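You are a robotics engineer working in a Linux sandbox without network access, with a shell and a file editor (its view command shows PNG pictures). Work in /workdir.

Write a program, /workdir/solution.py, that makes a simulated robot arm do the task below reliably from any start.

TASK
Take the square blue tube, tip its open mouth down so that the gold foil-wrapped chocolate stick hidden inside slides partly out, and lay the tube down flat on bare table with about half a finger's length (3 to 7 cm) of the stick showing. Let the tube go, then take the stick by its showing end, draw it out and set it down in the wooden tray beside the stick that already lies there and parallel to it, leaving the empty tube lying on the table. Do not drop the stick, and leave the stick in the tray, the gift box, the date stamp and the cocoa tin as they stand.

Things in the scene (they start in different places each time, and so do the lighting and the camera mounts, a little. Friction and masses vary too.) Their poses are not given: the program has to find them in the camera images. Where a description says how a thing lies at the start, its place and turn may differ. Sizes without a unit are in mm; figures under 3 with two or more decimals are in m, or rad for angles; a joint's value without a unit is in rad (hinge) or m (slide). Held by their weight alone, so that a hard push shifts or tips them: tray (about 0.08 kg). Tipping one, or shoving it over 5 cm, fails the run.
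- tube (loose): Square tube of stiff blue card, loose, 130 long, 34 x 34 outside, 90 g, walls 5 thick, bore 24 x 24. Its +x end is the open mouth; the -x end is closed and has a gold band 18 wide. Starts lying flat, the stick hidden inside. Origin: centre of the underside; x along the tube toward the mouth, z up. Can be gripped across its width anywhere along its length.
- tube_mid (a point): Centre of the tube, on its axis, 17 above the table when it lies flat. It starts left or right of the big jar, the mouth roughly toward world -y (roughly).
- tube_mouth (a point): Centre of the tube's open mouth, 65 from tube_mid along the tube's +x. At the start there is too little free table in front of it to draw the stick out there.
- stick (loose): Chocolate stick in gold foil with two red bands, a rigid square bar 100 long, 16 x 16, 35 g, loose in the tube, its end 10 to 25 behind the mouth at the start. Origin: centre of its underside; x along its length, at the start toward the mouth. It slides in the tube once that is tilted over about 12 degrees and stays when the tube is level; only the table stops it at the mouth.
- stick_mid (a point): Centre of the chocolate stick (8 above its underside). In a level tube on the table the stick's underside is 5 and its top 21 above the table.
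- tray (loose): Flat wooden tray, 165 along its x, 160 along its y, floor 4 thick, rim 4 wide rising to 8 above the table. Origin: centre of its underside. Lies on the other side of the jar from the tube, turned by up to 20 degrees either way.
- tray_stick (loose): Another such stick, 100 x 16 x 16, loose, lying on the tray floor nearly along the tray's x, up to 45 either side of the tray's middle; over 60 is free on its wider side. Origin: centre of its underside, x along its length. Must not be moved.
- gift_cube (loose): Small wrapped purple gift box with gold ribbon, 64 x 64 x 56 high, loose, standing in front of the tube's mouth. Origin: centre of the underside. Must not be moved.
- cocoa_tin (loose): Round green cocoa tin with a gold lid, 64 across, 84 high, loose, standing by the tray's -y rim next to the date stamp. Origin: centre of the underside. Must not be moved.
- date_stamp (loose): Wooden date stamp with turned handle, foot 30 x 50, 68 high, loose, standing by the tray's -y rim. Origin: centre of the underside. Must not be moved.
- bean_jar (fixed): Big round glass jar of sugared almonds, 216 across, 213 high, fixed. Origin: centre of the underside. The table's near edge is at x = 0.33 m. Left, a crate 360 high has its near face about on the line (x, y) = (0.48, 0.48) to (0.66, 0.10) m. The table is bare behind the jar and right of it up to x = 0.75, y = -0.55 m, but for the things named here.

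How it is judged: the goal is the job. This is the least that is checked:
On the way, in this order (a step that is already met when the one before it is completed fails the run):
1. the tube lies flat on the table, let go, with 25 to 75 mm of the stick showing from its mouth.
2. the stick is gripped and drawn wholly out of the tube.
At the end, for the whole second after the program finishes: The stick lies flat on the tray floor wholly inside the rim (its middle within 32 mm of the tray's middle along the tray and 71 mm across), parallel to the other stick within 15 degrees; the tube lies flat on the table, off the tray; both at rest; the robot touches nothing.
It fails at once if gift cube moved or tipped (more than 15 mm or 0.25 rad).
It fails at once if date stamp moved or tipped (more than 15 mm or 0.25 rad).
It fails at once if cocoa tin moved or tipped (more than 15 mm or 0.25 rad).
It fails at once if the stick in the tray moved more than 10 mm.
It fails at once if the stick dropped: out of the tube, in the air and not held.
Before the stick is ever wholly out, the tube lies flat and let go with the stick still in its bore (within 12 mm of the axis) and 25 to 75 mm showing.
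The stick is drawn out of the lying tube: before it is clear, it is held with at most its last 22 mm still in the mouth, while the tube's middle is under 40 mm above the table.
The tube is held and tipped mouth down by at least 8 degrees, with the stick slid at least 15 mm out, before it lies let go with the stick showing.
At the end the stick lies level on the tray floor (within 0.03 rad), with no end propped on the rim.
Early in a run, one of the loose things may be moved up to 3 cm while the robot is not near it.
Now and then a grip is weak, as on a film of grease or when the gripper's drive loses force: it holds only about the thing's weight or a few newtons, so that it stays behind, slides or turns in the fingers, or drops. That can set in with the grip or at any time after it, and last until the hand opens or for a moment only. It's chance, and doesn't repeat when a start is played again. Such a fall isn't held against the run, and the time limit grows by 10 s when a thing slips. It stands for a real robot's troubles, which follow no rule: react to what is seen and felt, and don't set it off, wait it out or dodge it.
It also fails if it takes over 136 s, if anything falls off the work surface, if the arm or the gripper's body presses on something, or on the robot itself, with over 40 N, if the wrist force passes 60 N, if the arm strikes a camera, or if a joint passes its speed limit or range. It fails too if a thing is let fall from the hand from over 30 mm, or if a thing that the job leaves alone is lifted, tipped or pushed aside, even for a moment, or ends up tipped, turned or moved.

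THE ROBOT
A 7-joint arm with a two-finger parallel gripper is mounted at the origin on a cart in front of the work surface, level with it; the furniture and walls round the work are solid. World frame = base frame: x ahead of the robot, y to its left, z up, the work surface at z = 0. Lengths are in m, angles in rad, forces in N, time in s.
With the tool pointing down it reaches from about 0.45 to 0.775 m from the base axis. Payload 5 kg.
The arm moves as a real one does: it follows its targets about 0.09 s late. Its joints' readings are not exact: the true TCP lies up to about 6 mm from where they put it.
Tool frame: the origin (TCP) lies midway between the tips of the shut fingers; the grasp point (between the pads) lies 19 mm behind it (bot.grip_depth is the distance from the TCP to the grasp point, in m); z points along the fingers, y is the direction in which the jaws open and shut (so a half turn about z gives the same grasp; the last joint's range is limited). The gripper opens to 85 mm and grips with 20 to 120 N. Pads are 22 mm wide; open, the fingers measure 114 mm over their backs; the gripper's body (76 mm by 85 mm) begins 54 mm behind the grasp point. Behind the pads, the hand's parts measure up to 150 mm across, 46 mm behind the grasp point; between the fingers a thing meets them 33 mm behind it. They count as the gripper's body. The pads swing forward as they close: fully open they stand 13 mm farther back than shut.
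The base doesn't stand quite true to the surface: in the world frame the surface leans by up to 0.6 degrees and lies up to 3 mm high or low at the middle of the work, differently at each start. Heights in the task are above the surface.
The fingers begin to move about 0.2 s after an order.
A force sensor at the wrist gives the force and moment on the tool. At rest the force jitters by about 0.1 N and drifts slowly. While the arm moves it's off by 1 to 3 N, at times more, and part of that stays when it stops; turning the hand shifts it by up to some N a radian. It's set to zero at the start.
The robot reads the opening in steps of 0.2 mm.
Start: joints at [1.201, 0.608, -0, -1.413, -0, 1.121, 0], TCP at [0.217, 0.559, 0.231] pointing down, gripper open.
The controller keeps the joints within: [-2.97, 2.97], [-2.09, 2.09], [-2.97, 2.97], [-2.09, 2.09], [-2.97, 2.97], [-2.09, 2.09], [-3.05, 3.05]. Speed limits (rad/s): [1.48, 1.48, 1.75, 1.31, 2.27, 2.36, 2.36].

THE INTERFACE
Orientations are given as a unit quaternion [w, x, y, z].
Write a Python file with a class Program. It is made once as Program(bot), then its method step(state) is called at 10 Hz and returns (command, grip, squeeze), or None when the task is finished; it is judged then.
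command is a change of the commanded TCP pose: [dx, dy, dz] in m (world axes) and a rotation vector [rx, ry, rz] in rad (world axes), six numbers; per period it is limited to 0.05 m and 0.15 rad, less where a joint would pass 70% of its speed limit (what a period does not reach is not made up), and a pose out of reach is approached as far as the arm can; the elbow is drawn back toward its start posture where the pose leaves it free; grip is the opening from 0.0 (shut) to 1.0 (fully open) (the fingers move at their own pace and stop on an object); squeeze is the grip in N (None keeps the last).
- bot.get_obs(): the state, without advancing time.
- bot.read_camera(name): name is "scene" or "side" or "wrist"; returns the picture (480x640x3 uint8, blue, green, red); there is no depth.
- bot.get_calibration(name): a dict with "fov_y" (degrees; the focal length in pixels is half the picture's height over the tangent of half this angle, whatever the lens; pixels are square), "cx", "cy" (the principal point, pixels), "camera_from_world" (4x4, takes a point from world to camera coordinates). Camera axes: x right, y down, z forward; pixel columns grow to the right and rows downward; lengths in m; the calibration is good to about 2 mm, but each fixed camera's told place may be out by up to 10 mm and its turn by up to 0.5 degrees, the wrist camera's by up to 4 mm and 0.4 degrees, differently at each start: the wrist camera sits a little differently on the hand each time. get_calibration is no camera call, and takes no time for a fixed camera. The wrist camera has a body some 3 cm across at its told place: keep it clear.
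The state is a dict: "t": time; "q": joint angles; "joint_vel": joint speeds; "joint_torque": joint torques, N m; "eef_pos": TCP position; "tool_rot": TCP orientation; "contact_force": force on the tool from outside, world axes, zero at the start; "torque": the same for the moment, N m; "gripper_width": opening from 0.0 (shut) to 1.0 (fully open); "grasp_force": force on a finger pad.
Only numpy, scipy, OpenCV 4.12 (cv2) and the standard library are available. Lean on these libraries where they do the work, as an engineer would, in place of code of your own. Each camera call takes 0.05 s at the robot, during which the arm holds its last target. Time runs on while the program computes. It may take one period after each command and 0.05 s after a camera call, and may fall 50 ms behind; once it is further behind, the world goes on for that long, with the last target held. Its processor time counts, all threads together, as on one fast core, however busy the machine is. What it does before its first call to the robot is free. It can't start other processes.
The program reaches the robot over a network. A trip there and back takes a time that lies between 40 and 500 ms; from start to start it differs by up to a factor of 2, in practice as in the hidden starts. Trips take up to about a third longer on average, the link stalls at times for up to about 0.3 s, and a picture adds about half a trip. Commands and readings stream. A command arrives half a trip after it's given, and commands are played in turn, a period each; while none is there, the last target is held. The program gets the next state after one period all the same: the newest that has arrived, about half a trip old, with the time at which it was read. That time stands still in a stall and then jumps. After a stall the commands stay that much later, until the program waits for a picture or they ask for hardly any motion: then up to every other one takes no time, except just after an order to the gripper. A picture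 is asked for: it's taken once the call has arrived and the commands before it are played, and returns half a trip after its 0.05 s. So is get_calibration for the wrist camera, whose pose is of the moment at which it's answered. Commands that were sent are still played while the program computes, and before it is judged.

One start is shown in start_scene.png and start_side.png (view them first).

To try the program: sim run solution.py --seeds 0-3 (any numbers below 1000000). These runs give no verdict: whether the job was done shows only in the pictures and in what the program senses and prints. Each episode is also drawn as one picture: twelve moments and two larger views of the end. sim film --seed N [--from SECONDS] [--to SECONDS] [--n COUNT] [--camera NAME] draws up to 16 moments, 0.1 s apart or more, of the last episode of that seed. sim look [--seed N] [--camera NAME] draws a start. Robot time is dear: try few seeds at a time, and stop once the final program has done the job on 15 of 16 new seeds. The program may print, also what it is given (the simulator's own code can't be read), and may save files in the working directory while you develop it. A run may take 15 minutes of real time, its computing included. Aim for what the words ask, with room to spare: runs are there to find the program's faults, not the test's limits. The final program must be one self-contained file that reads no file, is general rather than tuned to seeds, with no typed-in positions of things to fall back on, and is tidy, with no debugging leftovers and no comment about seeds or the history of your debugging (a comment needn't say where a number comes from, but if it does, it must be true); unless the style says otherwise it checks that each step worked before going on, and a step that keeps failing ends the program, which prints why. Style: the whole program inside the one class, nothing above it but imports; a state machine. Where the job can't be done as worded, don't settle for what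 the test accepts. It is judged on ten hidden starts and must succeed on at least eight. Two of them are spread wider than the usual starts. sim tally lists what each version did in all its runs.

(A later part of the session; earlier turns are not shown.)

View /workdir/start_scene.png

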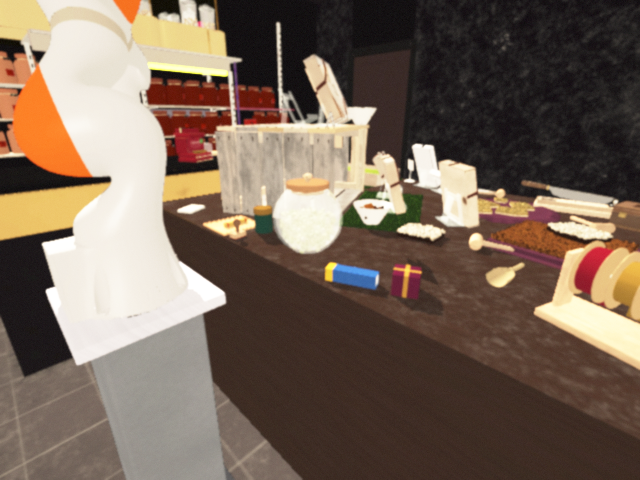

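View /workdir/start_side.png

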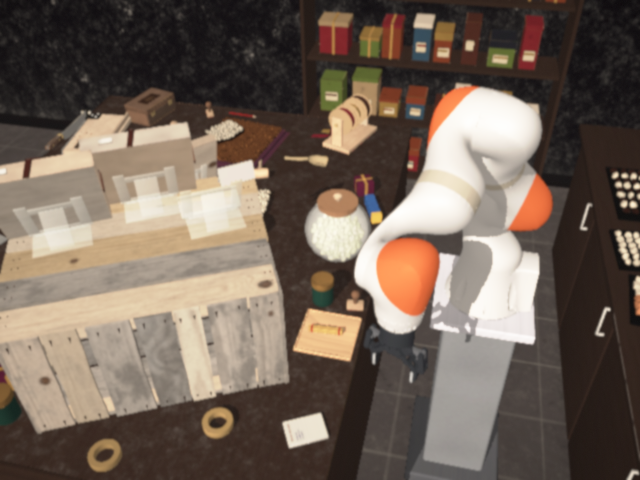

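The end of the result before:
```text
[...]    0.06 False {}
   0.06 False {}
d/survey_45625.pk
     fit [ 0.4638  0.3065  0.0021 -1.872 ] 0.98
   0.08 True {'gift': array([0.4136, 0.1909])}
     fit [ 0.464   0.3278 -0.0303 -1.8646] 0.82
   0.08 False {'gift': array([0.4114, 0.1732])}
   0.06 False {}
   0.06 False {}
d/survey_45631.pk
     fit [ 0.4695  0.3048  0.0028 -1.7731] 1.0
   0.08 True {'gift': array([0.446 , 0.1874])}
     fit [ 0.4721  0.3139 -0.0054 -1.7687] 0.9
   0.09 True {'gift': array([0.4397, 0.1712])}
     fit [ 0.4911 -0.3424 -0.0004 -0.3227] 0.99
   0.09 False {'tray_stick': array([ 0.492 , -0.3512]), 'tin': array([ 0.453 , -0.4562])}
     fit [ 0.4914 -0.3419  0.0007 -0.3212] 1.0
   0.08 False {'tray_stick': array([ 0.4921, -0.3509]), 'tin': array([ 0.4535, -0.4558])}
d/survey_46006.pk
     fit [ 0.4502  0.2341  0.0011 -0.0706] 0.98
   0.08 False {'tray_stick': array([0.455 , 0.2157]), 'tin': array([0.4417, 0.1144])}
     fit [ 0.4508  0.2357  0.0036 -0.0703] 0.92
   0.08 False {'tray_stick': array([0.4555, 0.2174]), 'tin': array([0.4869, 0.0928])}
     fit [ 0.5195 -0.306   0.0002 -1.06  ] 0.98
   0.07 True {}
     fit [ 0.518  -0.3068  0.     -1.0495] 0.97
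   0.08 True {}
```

```bash
cd /workdir; cat > devtail.py <<'E'

import pickle as _pk
_Base=Program
np.set_printoptions(precision=4,suppress=True,linewidth=170)
class Program(_Base):
    def __init__(s,bot):
        s.id='%d'%(abs(bot.get_calibration('scene')['camera_from_world'][0][3])*1e6); print('id',s.id)
        s.f=open(f'd/run_{s.id}.pk','wb'); s.state=''; s.n=0
        super().__init__(bot)
    def step(s,st):
        r=super().step(st)
        fr=s.machine.gi_frame
        nm=fr.f_locals.get('name') if fr else 'END'
        if nm!=s.state:
            s.state=nm; print(f"  {st['t']:.1f} > {nm}",s.coordinates(s.target).round(3))
            if nm=='grip_tube': print('    ',{k:np.linalg.inv(o[0])[:2,3].round(3).tolist() for k,o in s.obstacles.items() if k in('jar','gift','tin','tray')},'site',s.coordinates(s.site@s.DOWN)[:4],s.room_to_draw(s.site[None]))
        _pk.dump(('o',nm,st,s.target,s.gap),s.f); s.f.flush()
        return r
    def look(s):
        v=super().look(); s.n+=1
        _pk.dump(('v',s.machine.gi_frame.f_locals.get('name'),s.obs,v.image,{k:x for k,x in s.__dict__.items() if k not in('bot','f','machine')}),s.f)
        return v
E
cat > dev.sh <<'E'
cat solution.py devtail.py > dev.py; sim run dev.py --seeds $1
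E
cat > show.py <<'E'
import pickle,sys,cv2,numpy as np
def load(i):
    f=open(f'd/run_{i}.pk','rb');o=[]
    while True:
        try:o.append(pickle.load(f))
        except Exception:return o
if __name__=='__main__':
    v=[r for r in load(sys.argv[1]) if r[0]=='v']
    ims=[cv2.putText(r[3].copy(),f"{i} {r[1]} {r[2]['t']:.1f}",(5,25),0,.9,(0,255,0),2) for i,r in enumerate(v)]
    if len(sys.argv)>2: ims=ims[int(sys.argv[2]):int(sys.argv[3])]
    while len(ims)%4: ims.append(ims[0]*0)
    cv2.imwrite('m.png',cv2.resize(np.vstack([np.hstack(ims[i:i+4]) for i in range(0,len(ims),4)]),None,fx=.65,fy=.65,interpolation=cv2.INTER_AREA))
E
sh dev.sh 1-2
```

```text
seed 1: ran (131.52 s, 0.63 s of it while the program computed)
  peaks (forces smoothed over 0.04 s; joint_speed as a share of its limit): {'wrist_N': 43.31, 'joint_speed': 0.53}
  printed:
    id 460060
      0.1 > survey [ 0.22   0.553  0.234  1.176 -0.004  0.   ]
      6.7 > inspect_tube [ 0.481 -0.359  0.354 -0.025 -0.195  0.   ]
    [  9.0 s] the tube lies with 0 mm of the stick showing
      9.0 > grip_tube [ 0.52  -0.312  0.117 -1.056  0.     0.   ]
         {'tray': [0.444, 0.236], 'tin': [0.485, 0.093], 'jar': [0.482, -0.09], 'gift': [0.574, -0.427]} site [ 0.42   -0.32    0.0034 -1.5708] [0.0524]
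    [ 12.0 s] held [ 0.0007 -0.0033 -0.0007 -0.     -0.0094 -0.    ] 1.00
      12.0 > carry_tube [ 0.524 -0.314  0.014 -1.057  0.     0.   ]
    [ 13.5 s] held [-0.     -0.0001  0.0002 -0.      0.      0.    ] 1.00
    [ 16.9 s] held [ 0.      0.     -0.0001  0.      0.0007 -0.    ] 1.00
    [ 21.1 s] held [-0.0003  0.0001 -0.0012 -0.     -0.0051  0.    ] 1.00
      21.1 > tip_tube [ 0.42  -0.329  0.012 -1.571 -0.006  0.   ]
      27.5 > release_tube [ 0.42  -0.329  0.012 -1.571 -0.014  0.   ]
      28.3 > inspect_tube [ 0.42  -0.329  0.019 -1.571 -0.014  0.   ]
    [ 29.5 s] the tube lies with 0 mm of the stick showing
      29.5 > grip_tube [ 0.42  -0.33   0.121 -1.57   0.     0.   ]
         {'tray': [0.444, 0.236], 'tin': [0.485, 0.093], 'jar': [0.482, -0.09], 'gift': [0.574, -0.427]} site [ 0.42   -0.32    0.0031 -1.5708] [0.0523]
    [ 32.5 s] held [-0.0028  0.0003 -0.0094 -0.     -0.1612 -0.    ] 0.61
      32.5 > carry_tube [ 0.42  -0.328  0.013 -1.562  0.     0.   ]
    [ 34.0 s] held [ 0.0006 -0.      0.0029  0.      0.0522 -0.    ] 0.82
    [ 35.9 s] held [ 0.0007 -0.     -0.0011 -0.     -0.0216 -0.    ] 0.67
    [ 38.9 s] held [-0.0013 -0.0003  0.0026 -0.     -0.0356 -0.    ] 1.00
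      38.9 > tip_tube [ 0.42  -0.331  0.011 -1.571 -0.136  0.   ]
      48.2 > release_tube [ 0.42  -0.331  0.012 -1.571 -0.166  0.   ]
      48.9 > inspect_tube [ 0.42  -0.331  0.019 -1.571 -0.166  0.   ]
    [ 50.1 s] the tube lies with 67 mm of the stick showing
      50.1 > grip_tube [ 0.42  -0.329  0.122 -1.57   0.     0.   ]
         {'tray': [0.444, 0.236], 'tin': [0.485, 0.093], 'jar': [0.482, -0.09], 'gift': [0.574, -0.427]} site [ 0.42   -0.32    0.0032 -1.5708] [0.0524]
    [ 53.2 s] held [ 0.0011  0.0003 -0.0014  0.     -0.0089  0.    ] 0.83
      53.2 > carry_tube [ 0.42  -0.329  0.013 -1.562  0.     0.   ]
    [ 54.6 s] held [ 0.     -0.      0.0001 -0.      0.0007  0.    ] 0.83
    [ 56.4 s] held [-0.     -0.      0.0001  0.     -0.0006  0.    ] 0.83
    [ 60.5 s] held [-0.0002 -0.     -0.001   0.     -0.0109  0.    ] 0.61
      60.5 > tip_tube [ 0.42  -0.329  0.012 -1.571 -0.009  0.   ]
      71.2 > release_tube [ 0.42  -0.329  0.012 -1.571 -0.02   0.   ]
      71.9 > inspect_tube [ 0.42  -0.329  0.019 -1.571 -0.02   0.   ]
    [ 73.1 s] the tube lies with 0 mm of the stick showing
      73.1 > grip_tube [ 0.42  -0.33   0.121 -1.571  0.     0.   ]
         {'tray': [0.444, 0.236], 'tin': [0.485, 0.093], 'jar': [0.482, -0.09], 'gift': [0.574, -0.427]} site [ 0.42   -0.32    0.0033 -1.5708] [0.0524]
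    [ 76.2 s] held [-0.0022  0.0001 -0.0079  0.     -0.1349  0.    ] 0.69
      76.2 > carry_tube [ 0.42  -0.329  0.013 -1.567  0.     0.   ]
    [ 77.7 s] held [-0.0017 -0.     -0.0021 -0.     -0.0364  0.    ] 0.86
    [ 79.5 s] held [ 0.0002 -0.0001  0.0011 -0.      0.0129 -0.    ] 0.84
    [ 82.6 s] held [-0.0001 -0.0003  0.0031  0.     -0.0496  0.    ] 1.00
      82.6 > tip_tube [ 0.42  -0.334  0.011 -1.571 -0.164  0.   ]
      91.9 > release_tube [ 0.42  -0.333  0.012 -1.571 -0.208 -0.   ]
      92.6 > inspect_tube [ 0.42  -0.333  0.02  -1.571 -0.208 -0.   ]
    [ 93.8 s] the tube lies with 0 mm of the stick showing
      93.8 > grip_tube [ 0.42  -0.33   0.122 -1.57   0.     0.   ]
         {'tray': [0.444, 0.236], 'tin': [0.485, 0.093], 'jar': [0.482, -0.09], 'gift': [0.574, -0.427]} site [ 0.42   -0.32    0.0031 -1.5708] [0.0523]
    [ 97.0 s] held [ 0.0012  0.0004 -0.0014 -0.     -0.0084  0.    ] 0.83
      97.0 > carry_tube [ 0.42  -0.33   0.013 -1.563  0.     0.   ]
    [ 98.5 s] held [-0.     -0.0001  0.0002  0.      0.0004 -0.    ] 0.83
    [100.2 s] held [-0.     -0.0001  0.0002 -0.     -0.0011  0.    ] 0.85
    [104.5 s] held [-0.0002  0.0001 -0.0009 -0.     -0.0047  0.    ] 0.83
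      104.5 > tip_tube [ 0.42  -0.329  0.012 -1.571 -0.006  0.   ]
      110.6 > release_tube [ 0.42  -0.329  0.012 -1.571 -0.014  0.   ]
      111.3 > inspect_tube [ 0.42  -0.329  0.019 -1.571 -0.014  0.   ]
    [112.5 s] the tube lies with 0 mm of the stick showing
      112.5 > grip_tube [ 0.42  -0.33   0.121 -1.571  0.     0.   ]
         {'tray': [0.444, 0.236], 'tin': [0.485, 0.093], 'jar': [0.482, -0.09], 'gift': [0.574, -0.427]} site [ 0.42   -0.32    0.0033 -1.5708] [0.0524]
    [115.5 s] held [ 0.0011  0.0001 -0.0015 -0.     -0.0086 -0.    ] 0.83
      115.5 > carry_tube [ 0.42  -0.329  0.013 -1.567  0.     0.   ]
    [117.0 s] held [ 0.     -0.      0.0001 -0.      0.0003 -0.    ] 0.83
    [118.8 s] held [-0.     -0.      0.0001 -0.     -0.0005  0.    ] 0.83
    [123.0 s] held [-0.0005 -0.0001 -0.001  -0.     -0.0118  0.    ] 0.83
      123.0 > tip_tube [ 0.42  -0.329  0.012 -1.571 -0.009  0.   ]
      129.2 > release_tube [ 0.42  -0.329  0.012 -1.571 -0.021  0.   ]
    [129.9 s] stopped in inspect_tube: this step keeps failing
      129.9 > END [ 0.42  -0.329  0.012 -1.571 -0.021  0.   ]
seed 2: ran (69.7 s, 0.16 s of it while the program computed)
  peaks (forces smoothed over 0.04 s; joint_speed as a share of its limit): {'wrist_N': 59.11, 'joint_speed': 0.6}
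  printed:
    id 456314
      0.2 > survey [ 0.22   0.553  0.234  1.176 -0.004 -0.   ]
      7.1 > inspect_tube [ 0.48  -0.353  0.358 -0.019 -0.197  0.   ]
    [ 11.2 s] the tube lies with 0 mm of the stick showing
      11.2 > grip_tube [ 0.466  0.284  0.116 -1.77   0.087 -0.   ]
         {'gift': [0.438, 0.174], 'jar': [0.48, -0.096], 'tray': [0.492, -0.345], 'tin': [0.496, -0.492]} site [ 0.705  -0.18    0.0042 -1.7802] [0.0535]
    [ 14.7 s] held [-0.0001  0.0002 -0.001   0.     -0.0256  0.    ] 1.00
      14.7 > carry_tube [ 0.47   0.298  0.014 -1.769  0.087  0.   ]
    [ 16.4 s] held [-0.     -0.      0.0001  0.      0.0004 -0.    ] 1.00
    [ 22.2 s] held [-0.0001  0.      0.     -0.     -0.0007 -0.    ] 1.00
    [ 27.2 s] held [-0.0005 -0.0001 -0.0001 -0.     -0.0183  0.    ] 1.00
      27.2 > tip_tube [ 0.703 -0.189  0.012 -1.78   0.058  0.   ]
      39.8 > release_tube [ 0.703 -0.189  0.012 -1.78   0.043  0.   ]
      40.8 > inspect_tube [ 0.703 -0.189  0.019 -1.78   0.043  0.   ]
    [ 42.0 s] the tube lies with 56 mm of the stick showing
      42.0 > grip_stick_end [ 0.703 -0.19   0.122 -1.75   0.     0.   ]
      51.9 > draw_stick [ 0.686 -0.263  0.01   1.358  0.     0.   ]
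    [ 53.8 s] held [-0.0031 -0.0002  0.0027 -0.      0.0782  0.    ] 0.87
      53.8 > carry_stick [ 0.673 -0.322  0.02   1.358  0.     0.   ]
    [ 57.5 s] held [ 0.     -0.      0.0014 -0.      0.0313 -0.    ] 0.90
      57.5 > place_stick [ 0.495 -0.243  0.238 -0.226  0.     0.   ]
    [ 60.2 s] held [ 0. -0.  0. -0. -0.  0.] 0.00
      65.5 > check_result [ 0.493 -0.305  0.013 -0.232  0.109  0.   ]
    [ 67.6 s] [ 0.0039 -0.0084  0.004  -3.0421  0.      0.    ]
    [ 67.6 s] [-0.0015  0.0393  0.004   3.2273  0.      0.    ]
      67.6 > END [ 0.493 -0.305  0.18  -0.232  0.109  0.   ]
seed 1 drawn, picture: /workdir/pics/film_8_1.png
seed 2 drawn, picture: /workdir/pics/film_8_2.png
2 run
```

```bash
cd /workdir; python3 show.py 460060 0 20; cp m.png m2.png; python3 show.py 456314; cat > tr.py <<'E'
import sys,numpy as np
from show import load
for r in load(sys.argv[1]):
    if r[0]=='o' and float(sys.argv[2])<r[2]['t']<float(sys.argv[3]):
        o=r[2];print(f"{o['t']:.2f} {r[1][:9]} zc {r[3][2,3]*1e3:.2f} z {o['eef_pos'][2]*1e3:.2f} F {o['contact_force'].round(1)} w {o['gripper_width']*85:.1f} g {o['grasp_force']:.1f}")
E
python3 tr.py 456314 23 41; python3 tr.py 456314 47 54;python3 tr.py 456314 62.5 66
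```

View /workdir/m.png

View /workdir/m2.png

```text
23.11 carry_tub zc 31.63 z 41.53 F [-0.5 -0.2 -0.7] w 33.5 g 25.3
23.20 carry_tub zc 26.64 z 41.53 F [-0.4  0.4 -0.6] w 33.5 g 25.3
23.30 carry_tub zc 23.31 z 41.43 F [-0.3  0.2 -0.3] w 33.5 g 25.3
23.35 carry_tub zc 21.64 z 40.93 F [-0.3  0.2 -0.6] w 33.5 g 25.3
23.43 carry_tub zc 21.64 z 39.83 F [-0.3 -0.1 -0.4] w 33.5 g 25.3
23.57 carry_tub zc 21.64 z 35.68 F [-0.  -0.3 -0.4] w 33.5 g 25.3
23.64 carry_tub zc 21.64 z 32.09 F [-0.4 -0.  -1.2] w 33.5 g 25.3
23.79 carry_tub zc 21.64 z 25.31 F [-0.5  0.1 -0.4] w 33.5 g 25.3
23.89 carry_tub zc 21.64 z 22.63 F [-0.2  0.  -0.7] w 33.5 g 25.3
24.02 carry_tub zc 21.14 z 21.59 F [-0.2  0.2 -1. ] w 33.5 g 25.3
24.09 carry_tub zc 20.64 z 21.57 F [-0.3  0.5 -0.9] w 33.5 g 25.3
24.16 carry_tub zc 20.14 z 21.58 F [-0.3  0.4 -0.6] w 33.5 g 25.3
24.25 carry_tub zc 19.64 z 21.58 F [-0.1  0.2 -0.9] w 33.5 g 25.3
24.42 carry_tub zc 19.14 z 21.58 F [-0.2  0.1 -0.8] w 33.5 g 25.3
24.49 carry_tub zc 18.64 z 21.51 F [-0.   0.2 -0.5] w 33.5 g 25.3
24.62 carry_tub zc 18.14 z 20.97 F [-0.1  0.  -0.8] w 33.5 g 25.3
24.71 carry_tub zc 17.64 z 20.51 F [-0.7 -0.3 -0.7] w 33.5 g 25.3
24.81 carry_tub zc 17.14 z 20.01 F [-0.4 -0.  -0.9] w 33.5 g 25.3
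24.90 carry_tub zc 16.64 z 19.55 F [-0.3 -0.1 -0.7] w 33.5 g 25.3
24.97 carry_tub zc 16.14 z 19.22 F [-0.4  0.1 -0.9] w 33.5 g 25.3
25.03 carry_tub zc 15.64 z 18.88 F [-0.3 -0.1 -1. ] w 33.5 g 25.3
25.22 carry_tub zc 15.14 z 17.97 F [-0.1  0.1 -1.2] w 33.5 g 25.3
25.27 carry_tub zc 14.64 z 17.72 F [-0.1  0.1 -1.2] w 33.5 g 25.3
25.40 carry_tub zc 14.14 z 17.12 F [-0.4  0.1 -1.1] w 33.5 g 25.3
25.52 carry_tub zc 13.64 z 16.63 F [-0.6 -0.1 -1.1] w 33.5 g 25.3
25.62 carry_tub zc 13.14 z 16.13 F [-0.6 -0.3 -1.1] w 33.5 g 25.3
25.68 carry_tub zc 12.64 z 15.80 F [-0.5 -0.1 -1.1] w 33.5 g 25.3
25.77 carry_tub zc 12.14 z 15.38 F [-0.3 -0.1 -1.1] w 33.5 g 25.3
25.91 carry_tub zc 11.64 z 14.68 F [-0.2 -0.2 -1.1] w 33.5 g 25.3
25.97 carry_tub zc 11.14 z 14.38 F [-0.5 -0.1 -0.8] w 33.5 g 25.3
26.08 carry_tub zc 10.64 z 13.80 F [-0.3 -0.4 -0.8] w 33.5 g 25.3
26.20 carry_tub zc 10.14 z 13.22 F [-0.3 -0.4 -0.9] w 33.5 g 25.3
26.32 carry_tub zc 9.64 z 12.63 F [-0.4 -0.3 -1.3] w 33.5 g 25.3
26.37 carry_tub zc 9.14 z 12.38 F [-0.8 -0.7 -0.6] w 33.5 g 25.4
26.37 carry_tub zc 9.14 z 12.38 F [-0.8 -0.7 -0.6] w 33.5 g 25.4
26.62 carry_tub zc 11.58 z 11.38 F [-2.7 -3.6  4.7] w 33.5 g 26.1
26.70 carry_tub zc 11.58 z 11.01 F [-2.9 -4.5  4.9] w 33.5 g 26.2
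26.82 carry_tub zc 11.58 z 10.66 F [-2.7 -4.4  5.6] w 33.5 g 26.2
26.91 carry_tub zc 11.58 z 10.43 F [-6.8 -3.9 16.9] w 33.5 g 27.6
26.99 carry_tub zc 11.58 z 10.35 F [-11.   -2.7  25.4] w 33.5 g 28.7
27.11 carry_tub zc 11.58 z 10.65 F [-1.9 -2.6  1.7] w 33.5 g 25.8
27.19 tip_tube zc 11.67 z 11.37 F [-0.3 -0.2 -1.1] w 33.5 g 25.4
27.93 tip_tube zc 12.10 z 11.52 F [-0.4 -0.2 -1.3] w 33.5 g 25.4
28.02 tip_tube zc 12.87 z 11.53 F [-0.5 -0.1 -1.1] w 33.5 g 25.4
28.08 tip_tube zc 13.99 z 11.52 F [-0.5 -0.  -1. ] w 33.5 g 25.4
28.19 tip_tube zc 15.37 z 11.53 F [-0.2 -0.3 -1.1] w 33.5 g 25.4
28.27 tip_tube zc 16.73 z 11.57 F [-0.6 -0.5 -0.9] w 33.5 g 25.4
28.36 tip_tube zc 18.10 z 11.74 F [-0.6 -0.  -1.2] w 33.5 g 25.4
28.49 tip_tube zc 19.53 z 12.49 F [-0.4  0.4 -1.4] w 33.5 g 25.4
28.61 tip_tube zc 21.09 z 13.59 F [-0.3 -0.3 -1. ] w 33.5 g 25.4
28.73 tip_tube zc 22.82 z 14.73 F [ 0.4  0.2 -1. ] w 33.5 g 25.4
28.82 tip_tube zc 24.73 z 15.83 F [ 0.1  0.2 -0.9] w 33.5 g 25.4
28.91 tip_tube zc 26.73 z 17.08 F [-0.8  0.4 -1. ] w 33.5 g 25.4
29.01 tip_tube zc 28.77 z 18.47 F [-0.1 -0.1 -1.3] w 33.5 g 25.4
29.12 tip_tube zc 30.79 z 20.19 F [-0.2 -0.3 -1.3] w 33.5 g 25.4
29.21 tip_tube zc 32.81 z 21.25 F [-0.6 -0.3 -1. ] w 33.5 g 25.4
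29.28 tip_tube zc 34.81 z 22.45 F [-0.7  0.2 -1.6] w 33.5 g 25.4
29.41 tip_tube zc 36.80 z 24.79 F [-0.5 -0.2 -1.2] w 33.5 g 25.4
29.53 tip_tube zc 38.77 z 27.29 F [-0.1  0.2 -1.2] w 33.5 g 25.4
29.58 tip_tube zc 40.73 z 28.30 F [-0.4  0.1 -1.1] w 33.5 g 25.4
29.68 tip_tube zc 42.67 z 30.33 F [-0.6  0.2 -1.3] w 33.5 g 25.4
29.81 tip_tube zc 44.12 z 32.85 F [-0.5 -0.1 -1.2] w 33.5 g 25.4
29.91 tip_tube zc 45.09 z 34.85 F [-0.6 -0.1 -1.7] w 33.5 g 25.4
30.00 tip_tube zc 45.57 z 36.67 F [-0.7 -0.4 -1. ] w 33.5 g 25.4
30.07 tip_tube zc 45.57 z 37.99 F [ 0.2  0.  -1.7] w 33.5 g 25.4
30.20 tip_tube zc 45.57 z 40.61 F [-0.4  0.2 -1.2] w 33.5 g 25.4
30.32 tip_tube zc 45.57 z 42.74 F [-0.1 -0.3 -1.4] w 33.5 g 25.4
30.42 tip_tube zc 45.57 z 44.11 F [-0.4 -0.1 -1.3] w 33.5 g 25.4
30.52 tip_tube zc 45.57 z 45.06 F [-0.9 -0.1 -1.6] w 33.5 g 25.4
30.63 tip_tube zc 45.57 z 45.43 F [-1.  -0.2 -1.4] w 33.5 g 25.4
30.63 tip_tube zc 45.57 z 45.43 F [-1.  -0.2 -1.4] w 33.5 g 25.4
30.63 tip_tube zc 45.57 z 45.43 F [-1.  -0.2 -1.4] w 33.5 g 25.4
30.90 tip_tube zc 46.02 z 45.50 F [-0.4 -0.4 -1.1] w 33.5 g 25.4
31.52 tip_tube zc 46.92 z 45.51 F [-0.3  0.  -1.2] w 33.5 g 25.4
31.63 tip_tube zc 48.26 z 45.51 F [-0.5  0.1 -1.6] w 33.5 g 25.4
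31.75 tip_tube zc 50.04 z 45.51 F [-0.2 -0.5 -1.3] w 33.5 g 25.4
31.85 tip_tube zc 51.80 z 45.57 F [-0.2  0.3 -1.4] w 33.5 g 25.4
31.97 tip_tube zc 53.54 z 46.11 F [-1.   0.4 -1.5] w 33.5 g 25.4
32.05 tip_tube zc 55.26 z 46.74 F [-0.4  0.3 -1.4] w 33.5 g 25.4
32.16 tip_tube zc 56.54 z 48.02 F [-0.2  0.7 -1.2] w 33.5 g 25.4
32.27 tip_tube zc 57.40 z 49.80 F [-0.   0.  -1.3] w 33.5 g 25.4
32.35 tip_tube zc 57.82 z 51.25 F [-0.3  0.4 -0.8] w 33.5 g 25.4
32.43 tip_tube zc 57.82 z 52.69 F [-1.4 -0.3 -1.3] w 33.5 g 25.4
32.57 tip_tube zc 57.82 z 54.84 F [-0.5 -0.2 -1.2] w 33.5 g 25.4
32.66 tip_tube zc 57.82 z 56.08 F [-0.1 -0.3 -1. ] w 33.5 g 25.4
32.77 tip_tube zc 57.82 z 57.10 F [-0.5 -0.4 -0.7] w 33.5 g 25.4
32.85 tip_tube zc 57.82 z 57.37 F [-0.4  0.5 -1. ] w 33.5 g 25.4
32.97 tip_tube zc 57.82 z 57.70 F [-0.5  0.1 -1.2] w 33.5 g 25.4
33.08 tip_tube zc 57.82 z 57.75 F [-0.4 -0.  -0.7] w 33.5 g 25.4
33.16 tip_tube zc 57.82 z 57.76 F [-0.5 -0.1 -0.9] w 33.5 g 25.4
33.24 tip_tube zc 58.24 z 57.77 F [-0.5  0.2 -0.8] w 33.5 g 25.4
33.88 tip_tube zc 59.07 z 57.77 F [-0.8  0.1 -0.7] w 33.5 g 25.4
34.02 tip_tube zc 60.30 z 57.77 F [-0.3 -0.  -0.7] w 33.5 g 25.4
34.12 tip_tube zc 61.94 z 57.77 F [-0.5  0.1 -0.6] w 33.5 g 25.4
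34.23 tip_tube zc 63.55 z 57.79 F [-0.3 -0.  -1. ] w 33.5 g 25.4
34.33 tip_tube zc 65.14 z 58.07 F [-0.3  0.3 -0.8] w 33.5 g 25.4
34.46 tip_tube zc 66.71 z 58.97 F [-0.1 -0.  -1. ] w 33.5 g 25.4
34.47 tip_tube zc 67.87 z 59.04 F [ 0.   0.4 -1.2] w 33.5 g 25.4
34.67 tip_tube zc 68.65 z 61.56 F [-0.7 -0.3 -1.2] w 33.5 g 25.4
34.75 tip_tube zc 69.03 z 62.49 F [-0.3  0.3 -1. ] w 33.5 g 25.4
34.86 tip_tube zc 69.03 z 64.15 F [-0.2 -0.1 -1.1] w 33.5 g 25.4
34.95 tip_tube zc 69.03 z 65.58 F [-0.3  0.3 -1. ] w 33.5 g 25.4
35.03 tip_tube zc 69.03 z 66.75 F [-0.8 -0.  -1.5] w 33.5 g 25.4
35.15 tip_tube zc 69.03 z 67.98 F [-0.6 -0.4 -1.1] w 33.5 g 25.4
35.26 tip_tube zc 69.03 z 68.67 F [ 0.3 -0.  -0.9] w 33.5 g 25.4
35.36 tip_tube zc 69.03 z 68.90 F [-0.3  0.2 -1. ] w 33.5 g 25.4
35.46 tip_tube zc 69.03 z 68.95 F [-0.3  0.  -1.1] w 33.5 g 25.4
35.56 tip_tube zc 68.56 z 68.97 F [-0.1 -0.2 -1.1] w 33.5 g 25.4
36.24 tip_tube zc 67.61 z 68.98 F [ 0.1  0.  -1.1] w 33.5 g 25.4
36.29 tip_tube zc 66.18 z 68.98 F [-0.  -0.1 -1. ] w 33.5 g 25.4
36.42 tip_tube zc 64.26 z 68.98 F [-0.   0.1 -1.1] w 33.5 g 25.4
36.54 tip_tube zc 62.30 z 68.90 F [-0.3 -0.4 -0.8] w 33.5 g 25.4
36.63 tip_tube zc 60.31 z 68.52 F [-0.3 -0.7 -1.2] w 33.5 g 25.4
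36.72 tip_tube zc 58.29 z 67.87 F [-0.  -0.2 -0.9] w 33.5 g 25.4
36.84 tip_tube zc 56.23 z 66.49 F [-0.2  1.  -1.1] w 33.5 g 25.4
36.92 tip_tube zc 54.14 z 65.49 F [-0.5 -0.6 -0.9] w 33.5 g 25.4
37.02 tip_tube zc 52.03 z 63.68 F [-0.3 -0.  -0.5] w 33.5 g 25.4
37.13 tip_tube zc 49.88 z 61.43 F [ 0.5  0.2 -0.8] w 33.5 g 25.4
37.23 tip_tube zc 47.71 z 59.60 F [-0.3 -0.1 -1.5] w 33.5 g 25.4
37.35 tip_tube zc 45.52 z 57.20 F [-0.5  0.7 -0.4] w 33.5 g 25.4
37.42 tip_tube zc 43.29 z 55.66 F [-0.8  0.5 -1. ] w 33.5 g 25.4
37.53 tip_tube zc 41.05 z 53.40 F [-1.  -0.1 -0.5] w 33.5 g 25.4
37.59 tip_tube zc 38.78 z 52.17 F [-0.1 -0.8 -0.5] w 33.5 g 25.4
37.59 tip_tube zc 36.50 z 52.17 F [-0.1 -0.8 -0.5] w 33.5 g 25.4
37.81 tip_tube zc 34.19 z 47.49 F [-0.2  0.1 -1.1] w 33.5 g 25.4
37.91 tip_tube zc 31.87 z 45.89 F [-0.6  1.1 -0.3] w 33.5 g 25.4
38.06 tip_tube zc 29.53 z 44.63 F [-0.4 -0.4 -0.8] w 33.5 g 25.4
38.13 tip_tube zc 27.19 z 43.17 F [-0.2 -0.1 -1.2] w 33.5 g 25.4
38.22 tip_tube zc 24.89 z 41.37 F [-0.7 -0.3 -0.8] w 33.5 g 25.4
38.35 tip_tube zc 22.72 z 38.36 F [-0.5  0.1 -0.5] w 33.5 g 25.4
38.45 tip_tube zc 20.75 z 36.07 F [-0.1 -0.3 -1. ] w 33.5 g 25.4
38.49 tip_tube zc 18.96 z 35.11 F [-0.5 -0.5 -1.4] w 33.5 g 25.4
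38.65 tip_tube zc 17.31 z 31.43 F [-0.3  0.5 -1.3] w 33.5 g 25.4
38.73 tip_tube zc 15.73 z 29.48 F [-1.   0.2 -0.9] w 33.5 g 25.4
38.82 tip_tube zc 14.14 z 27.56 F [-0.7  0.4 -1.3] w 33.5 g 25.4
38.96 tip_tube zc 12.95 z 24.31 F [ 0.1 -0.1 -1.1] w 33.5 g 25.4
39.04 tip_tube zc 12.15 z 22.53 F [-0.6 -0.3 -1.2] w 33.5 g 25.4
39.15 tip_tube zc 11.75 z 20.41 F [-0.3  0.2 -1.2] w 33.5 g 25.4
39.25 tip_tube zc 11.75 z 18.64 F [-0.7 -0.2 -0.9] w 33.5 g 25.4
39.35 tip_tube zc 11.75 z 16.99 F [ 0.1 -0.4 -0.8] w 33.5 g 25.4
39.44 tip_tube zc 11.75 z 15.54 F [ 0.2  0.1 -1.3] w 33.5 g 25.4
39.54 tip_tube zc 11.75 z 14.04 F [-0.5  0.4 -1.1] w 33.5 g 25.4
39.64 tip_tube zc 11.75 z 12.88 F [-0.2  0.  -1.1] w 33.5 g 25.4
39.75 tip_tube zc 11.75 z 12.08 F [-0.   0.2 -1. ] w 33.5 g 25.4
39.84 release_t zc 11.75 z 11.79 F [-1.6 -0.3  1.3] w 33.5 g 25.7
39.94 release_t zc 11.75 z 11.81 F [-1.7  1.3  1.8] w 33.5 g 25.7
40.06 release_t zc 11.75 z 11.81 F [-1.8  0.5  1.9] w 33.5 g 25.7
40.13 release_t zc 11.75 z 11.81 F [-1.6  0.4  1.7] w 33.5 g 25.7
40.21 release_t zc 11.75 z 11.82 F [-1.7  0.3  1.7] w 33.5 g 25.7
40.34 release_t zc 11.75 z 11.81 F [-1.6  0.6  1.8] w 33.5 g 25.7
40.40 release_t zc 11.75 z 11.81 F [-1.2  0.3  1.9] w 33.5 g 25.7
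40.54 release_t zc 11.75 z 11.81 F [-1.5  0.6  1.8] w 33.5 g 25.7
40.64 release_t zc 11.75 z 11.76 F [-0.7  0.3  0.1] w 44.3 g 0.0
40.75 inspect_t zc 18.66 z 11.76 F [-0.9  0.1 -0.1] w 57.7 g 0.0
40.82 inspect_t zc 32.47 z 11.75 F [-1.1  0.2 -0.1] w 57.9 g 0.0
40.92 inspect_t zc 53.18 z 11.75 F [-0.5  0.5 -0.3] w 57.9 g 0.0
47.06 grip_stic zc 7.50 z 39.80 F [0.4 0.5 0.4] w 35.9 g 0.0
47.14 grip_stic zc 7.50 z 33.36 F [-0.2  0.  -0.8] w 35.9 g 0.0
47.23 grip_stic zc 7.50 z 26.29 F [ 0.1  0.2 -0.3] w 35.9 g 0.0
47.34 grip_stic zc 7.50 z 18.39 F [-0.1 -0.8 -0.6] w 35.9 g 0.0
47.46 grip_stic zc 7.50 z 12.16 F [-0.1 -0.3  0.2] w 35.9 g 0.0
47.58 grip_stic zc 7.50 z 8.54 F [-0.4 -0.  -0.2] w 35.9 g 0.0
47.66 grip_stic zc 7.00 z 7.58 F [-0.  -0.1 -0.6] w 35.9 g 0.0
47.75 grip_stic zc 6.50 z 7.49 F [-0.2 -0.5 -0.1] w 35.9 g 0.0
47.88 grip_stic zc 6.00 z 7.50 F [0.2 0.  0.1] w 35.9 g 0.0
47.96 grip_stic zc 5.50 z 7.50 F [ 0.1 -0.1 -0.3] w 35.9 g 0.0
48.04 grip_stic zc 5.00 z 7.50 F [0.1 0.2 0. ] w 35.9 g 0.0
48.17 grip_stic zc 4.50 z 7.50 F [0.  0.2 0.1] w 35.9 g 0.0
48.27 grip_stic zc 4.00 z 7.25 F [-0.1 -0.  -0. ] w 35.9 g 0.0
48.37 grip_stic zc 3.50 z 6.81 F [ 0.4  0.1 -0.1] w 35.9 g 0.0
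48.46 grip_stic zc 3.00 z 6.35 F [0.4 0.  0.3] w 35.9 g 0.0
48.53 grip_stic zc 2.50 z 5.97 F [ 0.1 -0.3  0.2] w 35.9 g 0.0
48.67 grip_stic zc 2.00 z 5.26 F [ 0.1 -0.1 -0.2] w 35.9 g 0.0
48.75 grip_stic zc 1.50 z 4.89 F [ 0.3 -0.  -0. ] w 35.9 g 0.0
48.85 grip_stic zc 1.00 z 4.39 F [-0.1  0.1 -0. ] w 35.9 g 0.0
48.92 grip_stic zc 0.50 z 4.01 F [-0.1  0.1 -0.4] w 35.9 g 0.0
49.02 grip_stic zc 0.00 z 3.55 F [0.1 0.1 0.3] w 35.9 g 0.0
49.16 grip_stic zc -0.50 z 2.85 F [-0.   0.3 -0.2] w 35.9 g 0.0
49.26 grip_stic zc 2.58 z 2.38 F [-1.   0.5  5. ] w 35.9 g 2.5
49.38 grip_stic zc 2.58 z 2.24 F [-5.7  2.2 16.8] w 35.9 g 8.5
49.48 grip_stic zc 2.58 z 2.13 F [-9.7  3.7 27.2] w 35.9 g 13.7
49.55 grip_stic zc 2.58 z 2.04 F [-12.4   4.7  34.9] w 36.1 g 17.6
49.66 grip_stic zc 2.58 z 1.93 F [-16.2   6.5  46.2] w 36.1 g 23.2
49.78 grip_stic zc 2.58 z 1.82 F [-20.3   7.7  56.5] w 36.1 g 28.5
49.83 grip_stic zc 4.46 z 2.02 F [-15.7   6.4  38.6] w 36.1 g 19.4
49.92 grip_stic zc 6.33 z 2.53 F [ 0.1 -0.  -0.1] w 35.9 g 0.0
50.08 grip_stic zc 8.21 z 2.60 F [-0.1  0.   0.1] w 35.9 g 0.0
50.14 grip_stic zc 10.08 z 2.59 F [ 0.2 -0.2 -0.3] w 35.9 g 0.0
50.21 grip_stic zc 10.08 z 2.59 F [-0.1 -0.1  0. ] w 35.9 g 0.0
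50.37 grip_stic zc 10.08 z 2.58 F [-0.   0.1 -0.2] w 35.9 g 0.0
50.47 grip_stic zc 10.08 z 3.39 F [ 0.3  0.  -0.3] w 35.9 g 0.0
50.57 grip_stic zc 10.08 z 5.20 F [ 0.2  0.  -0. ] w 35.9 g 0.0
50.67 grip_stic zc 10.08 z 7.08 F [ 0.3 -0.5 -0.4] w 35.9 g 0.0
50.77 grip_stic zc 10.08 z 8.96 F [-0.   0.1 -0.4] w 35.9 g 0.0
50.86 grip_stic zc 10.08 z 10.00 F [ 0.3 -0.1  0. ] w 35.9 g 0.0
50.95 grip_stic zc 10.08 z 10.10 F [-0.   0.2 -0.1] w 35.9 g 0.0
51.03 grip_stic zc 10.08 z 10.09 F [ 0.1  0.  -0.2] w 35.9 g 0.0
51.10 grip_stic zc 10.08 z 10.09 F [ 0.1 -0.1  0.1] w 35.9 g 0.0
51.26 grip_stic zc 10.08 z 10.09 F [ 0.1  0.3 -0.3] w 35.9 g 0.0
51.36 grip_stic zc 10.08 z 10.08 F [ 0.   0.2 -0.2] w 35.9 g 0.0
51.47 grip_stic zc 10.08 z 10.08 F [ 0.2  0.3 -0.3] w 35.9 g 0.0
51.57 grip_stic zc 10.08 z 10.08 F [ 0.1  0.2 -0.1] w 34.7 g 0.0
51.67 grip_stic zc 10.08 z 10.08 F [0.  0.1 0.2] w 20.2 g 0.0
51.77 grip_stic zc 10.08 z 10.16 F [0.1 0.1 1.2] w 15.1 g 27.9
51.88 draw_stic zc 10.46 z 10.15 F [-0.3  0.1  1.1] w 15.1 g 27.9
51.97 draw_stic zc 10.83 z 10.15 F [-0.2  0.2  1.1] w 15.1 g 27.9
52.08 draw_stic zc 11.21 z 10.15 F [0.1 0.2 0.8] w 15.1 g 27.9
52.17 draw_stic zc 11.58 z 10.16 F [0.  0.1 1.1] w 15.1 g 27.9
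52.26 draw_stic zc 11.58 z 10.15 F [-0.2  0.4  1. ] w 15.1 g 27.9
52.32 draw_stic zc 11.58 z 10.15 F [-0.3  0.   0.9] w 15.1 g 27.9
52.48 draw_stic zc 11.58 z 10.29 F [-0.2  0.5 -0.5] w 15.1 g 27.8
52.58 draw_stic zc 11.58 z 10.63 F [-0.4  0.7 -0.7] w 15.1 g 27.8
52.67 draw_stic zc 11.58 z 10.97 F [-0.1  0.2 -0.6] w 15.1 g 27.8
52.77 draw_stic zc 11.58 z 11.38 F [-0.9  0.5 -0.4] w 15.1 g 27.8
52.88 draw_stic zc 11.58 z 11.56 F [-0.4 -0.5 -0.1] w 15.1 g 27.8
52.98 draw_stic zc 11.58 z 11.57 F [ 0.4  0.1 -0.1] w 15.1 g 27.7
53.07 draw_stic zc 11.58 z 11.57 F [ 0.8 -0.1 -1.1] w 15.1 g 27.7
53.16 draw_stic zc 11.58 z 11.57 F [ 0.2 -0.1 -0.3] w 15.1 g 27.8
53.27 draw_stic zc 11.58 z 11.57 F [-0.4 -0.  -0.8] w 15.1 g 27.8
53.38 draw_stic zc 11.58 z 11.57 F [ 0.1 -0.4 -0.4] w 15.1 g 27.8
53.48 draw_stic zc 11.58 z 11.57 F [-0.2 -0.8 -1. ] w 15.1 g 27.7
53.52 draw_stic zc 11.58 z 11.56 F [-0.3 -0.4 -1.1] w 15.1 g 27.8
53.67 draw_stic zc 11.58 z 11.56 F [-0.1  0.3  0.1] w 15.1 g 27.8
53.77 carry_sti zc 20.26 z 11.56 F [ 0.  -0.  -0.1] w 15.1 g 27.8
62.51 place_sti zc 15.24 z 18.05 F [ 0.2 -0.  -0.3] w 15.1 g 27.7
62.61 place_sti zc 14.74 z 17.58 F [-0.2 -0.3  0.2] w 15.1 g 27.7
62.71 place_sti zc 14.24 z 17.08 F [-0.3 -0.4 -0.2] w 15.1 g 27.7
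62.79 place_sti zc 13.74 z 16.66 F [-0.5 -0.4 -0.5] w 15.1 g 27.7
62.93 place_sti zc 13.24 z 15.99 F [-0.1 -0.1 -0.3] w 15.1 g 27.7
63.03 place_sti zc 12.74 z 15.49 F [ 0.1  0.  -0.4] w 15.1 g 27.7
63.08 place_sti zc 12.24 z 15.29 F [-0.1  0.  -0.2] w 15.1 g 27.7
63.22 place_sti zc 11.74 z 14.58 F [-0.2 -0.1 -0.1] w 15.1 g 27.7
63.33 place_sti zc 11.24 z 14.04 F [-0.1  0.  -0.5] w 15.1 g 27.7
63.42 place_sti zc 10.74 z 13.61 F [ 0.1 -0.6 -0.3] w 15.1 g 27.7
63.51 place_sti zc 10.24 z 13.16 F [ 0.3 -0.5 -0.1] w 15.1 g 27.7
63.60 place_sti zc 9.74 z 12.70 F [ 0.4 -0.5 -0.3] w 15.1 g 27.7
63.68 place_sti zc 9.24 z 12.29 F [ 0.2 -0.7 -0.1] w 15.1 g 27.7
63.79 place_sti zc 8.74 z 11.75 F [ 0.  -0.3 -0.1] w 15.1 g 27.7
63.89 place_sti zc 8.24 z 11.25 F [-0.  -0.1 -0.4] w 15.1 g 27.7
64.01 place_sti zc 7.74 z 10.66 F [-0.2 -0.4 -0.4] w 15.1 g 27.7
64.10 place_sti zc 7.24 z 10.20 F [-0.4 -0.3 -0.1] w 15.1 g 27.7
64.22 place_sti zc 9.81 z 9.61 F [-2.   0.1  2.8] w 15.1 g 28.1
64.27 place_sti zc 9.81 z 9.43 F [-2.4  0.3  4.6] w 15.1 g 28.3
64.37 place_sti zc 9.81 z 9.17 F [-4.5  1.5 19. ] w 15.1 g 30.2
64.50 place_sti zc 9.81 z 8.98 F [-8.1  4.  37.4] w 15.1 g 32.4
64.60 place_sti zc 9.81 z 8.68 F [-4.8  4.6 37.6] w 15.1 g 33.3
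64.72 place_sti zc 9.81 z 8.71 F [-0.1 -1.6  1.7] w 15.1 g 28.8
64.82 place_sti zc 9.81 z 9.66 F [ 0.1 -0.3  0.1] w 15.1 g 28.5
64.90 place_sti zc 9.81 z 9.80 F [-0.2 -0.2 -0.1] w 15.1 g 28.5
65.03 place_sti zc 9.81 z 9.81 F [-0.3 -0.3 -0.2] w 15.1 g 28.5
65.12 place_sti zc 9.81 z 9.81 F [-0.2 -0.5 -0.4] w 15.1 g 28.5
65.23 place_sti zc 9.81 z 9.81 F [ 0.  -0.3 -0.1] w 15.1 g 28.5
65.30 place_sti zc 9.81 z 9.81 F [ 0.  -0.4 -0.5] w 15.1 g 28.5
65.42 place_sti zc 9.81 z 9.81 F [ 0.1 -0.4  0.1] w 15.1 g 28.5
65.50 check_res zc 13.36 z 9.81 F [-0.1 -0.6 -0.3] w 22.9 g 0.0
65.60 check_res zc 20.44 z 9.82 F [-0.3 -0.6 -0.1] w 23.1 g 0.0
65.69 check_res zc 31.06 z 9.82 F [-0.1 -0.2  0.1] w 23.1 g 0.0
65.83 check_res zc 45.23 z 9.82 F [-0.2 -0.6  0.2] w 23.1 g 0.0
65.92 check_res zc 59.40 z 9.82 F [-0.2 -0.5  0.2] w 23.1 g 0.0
```

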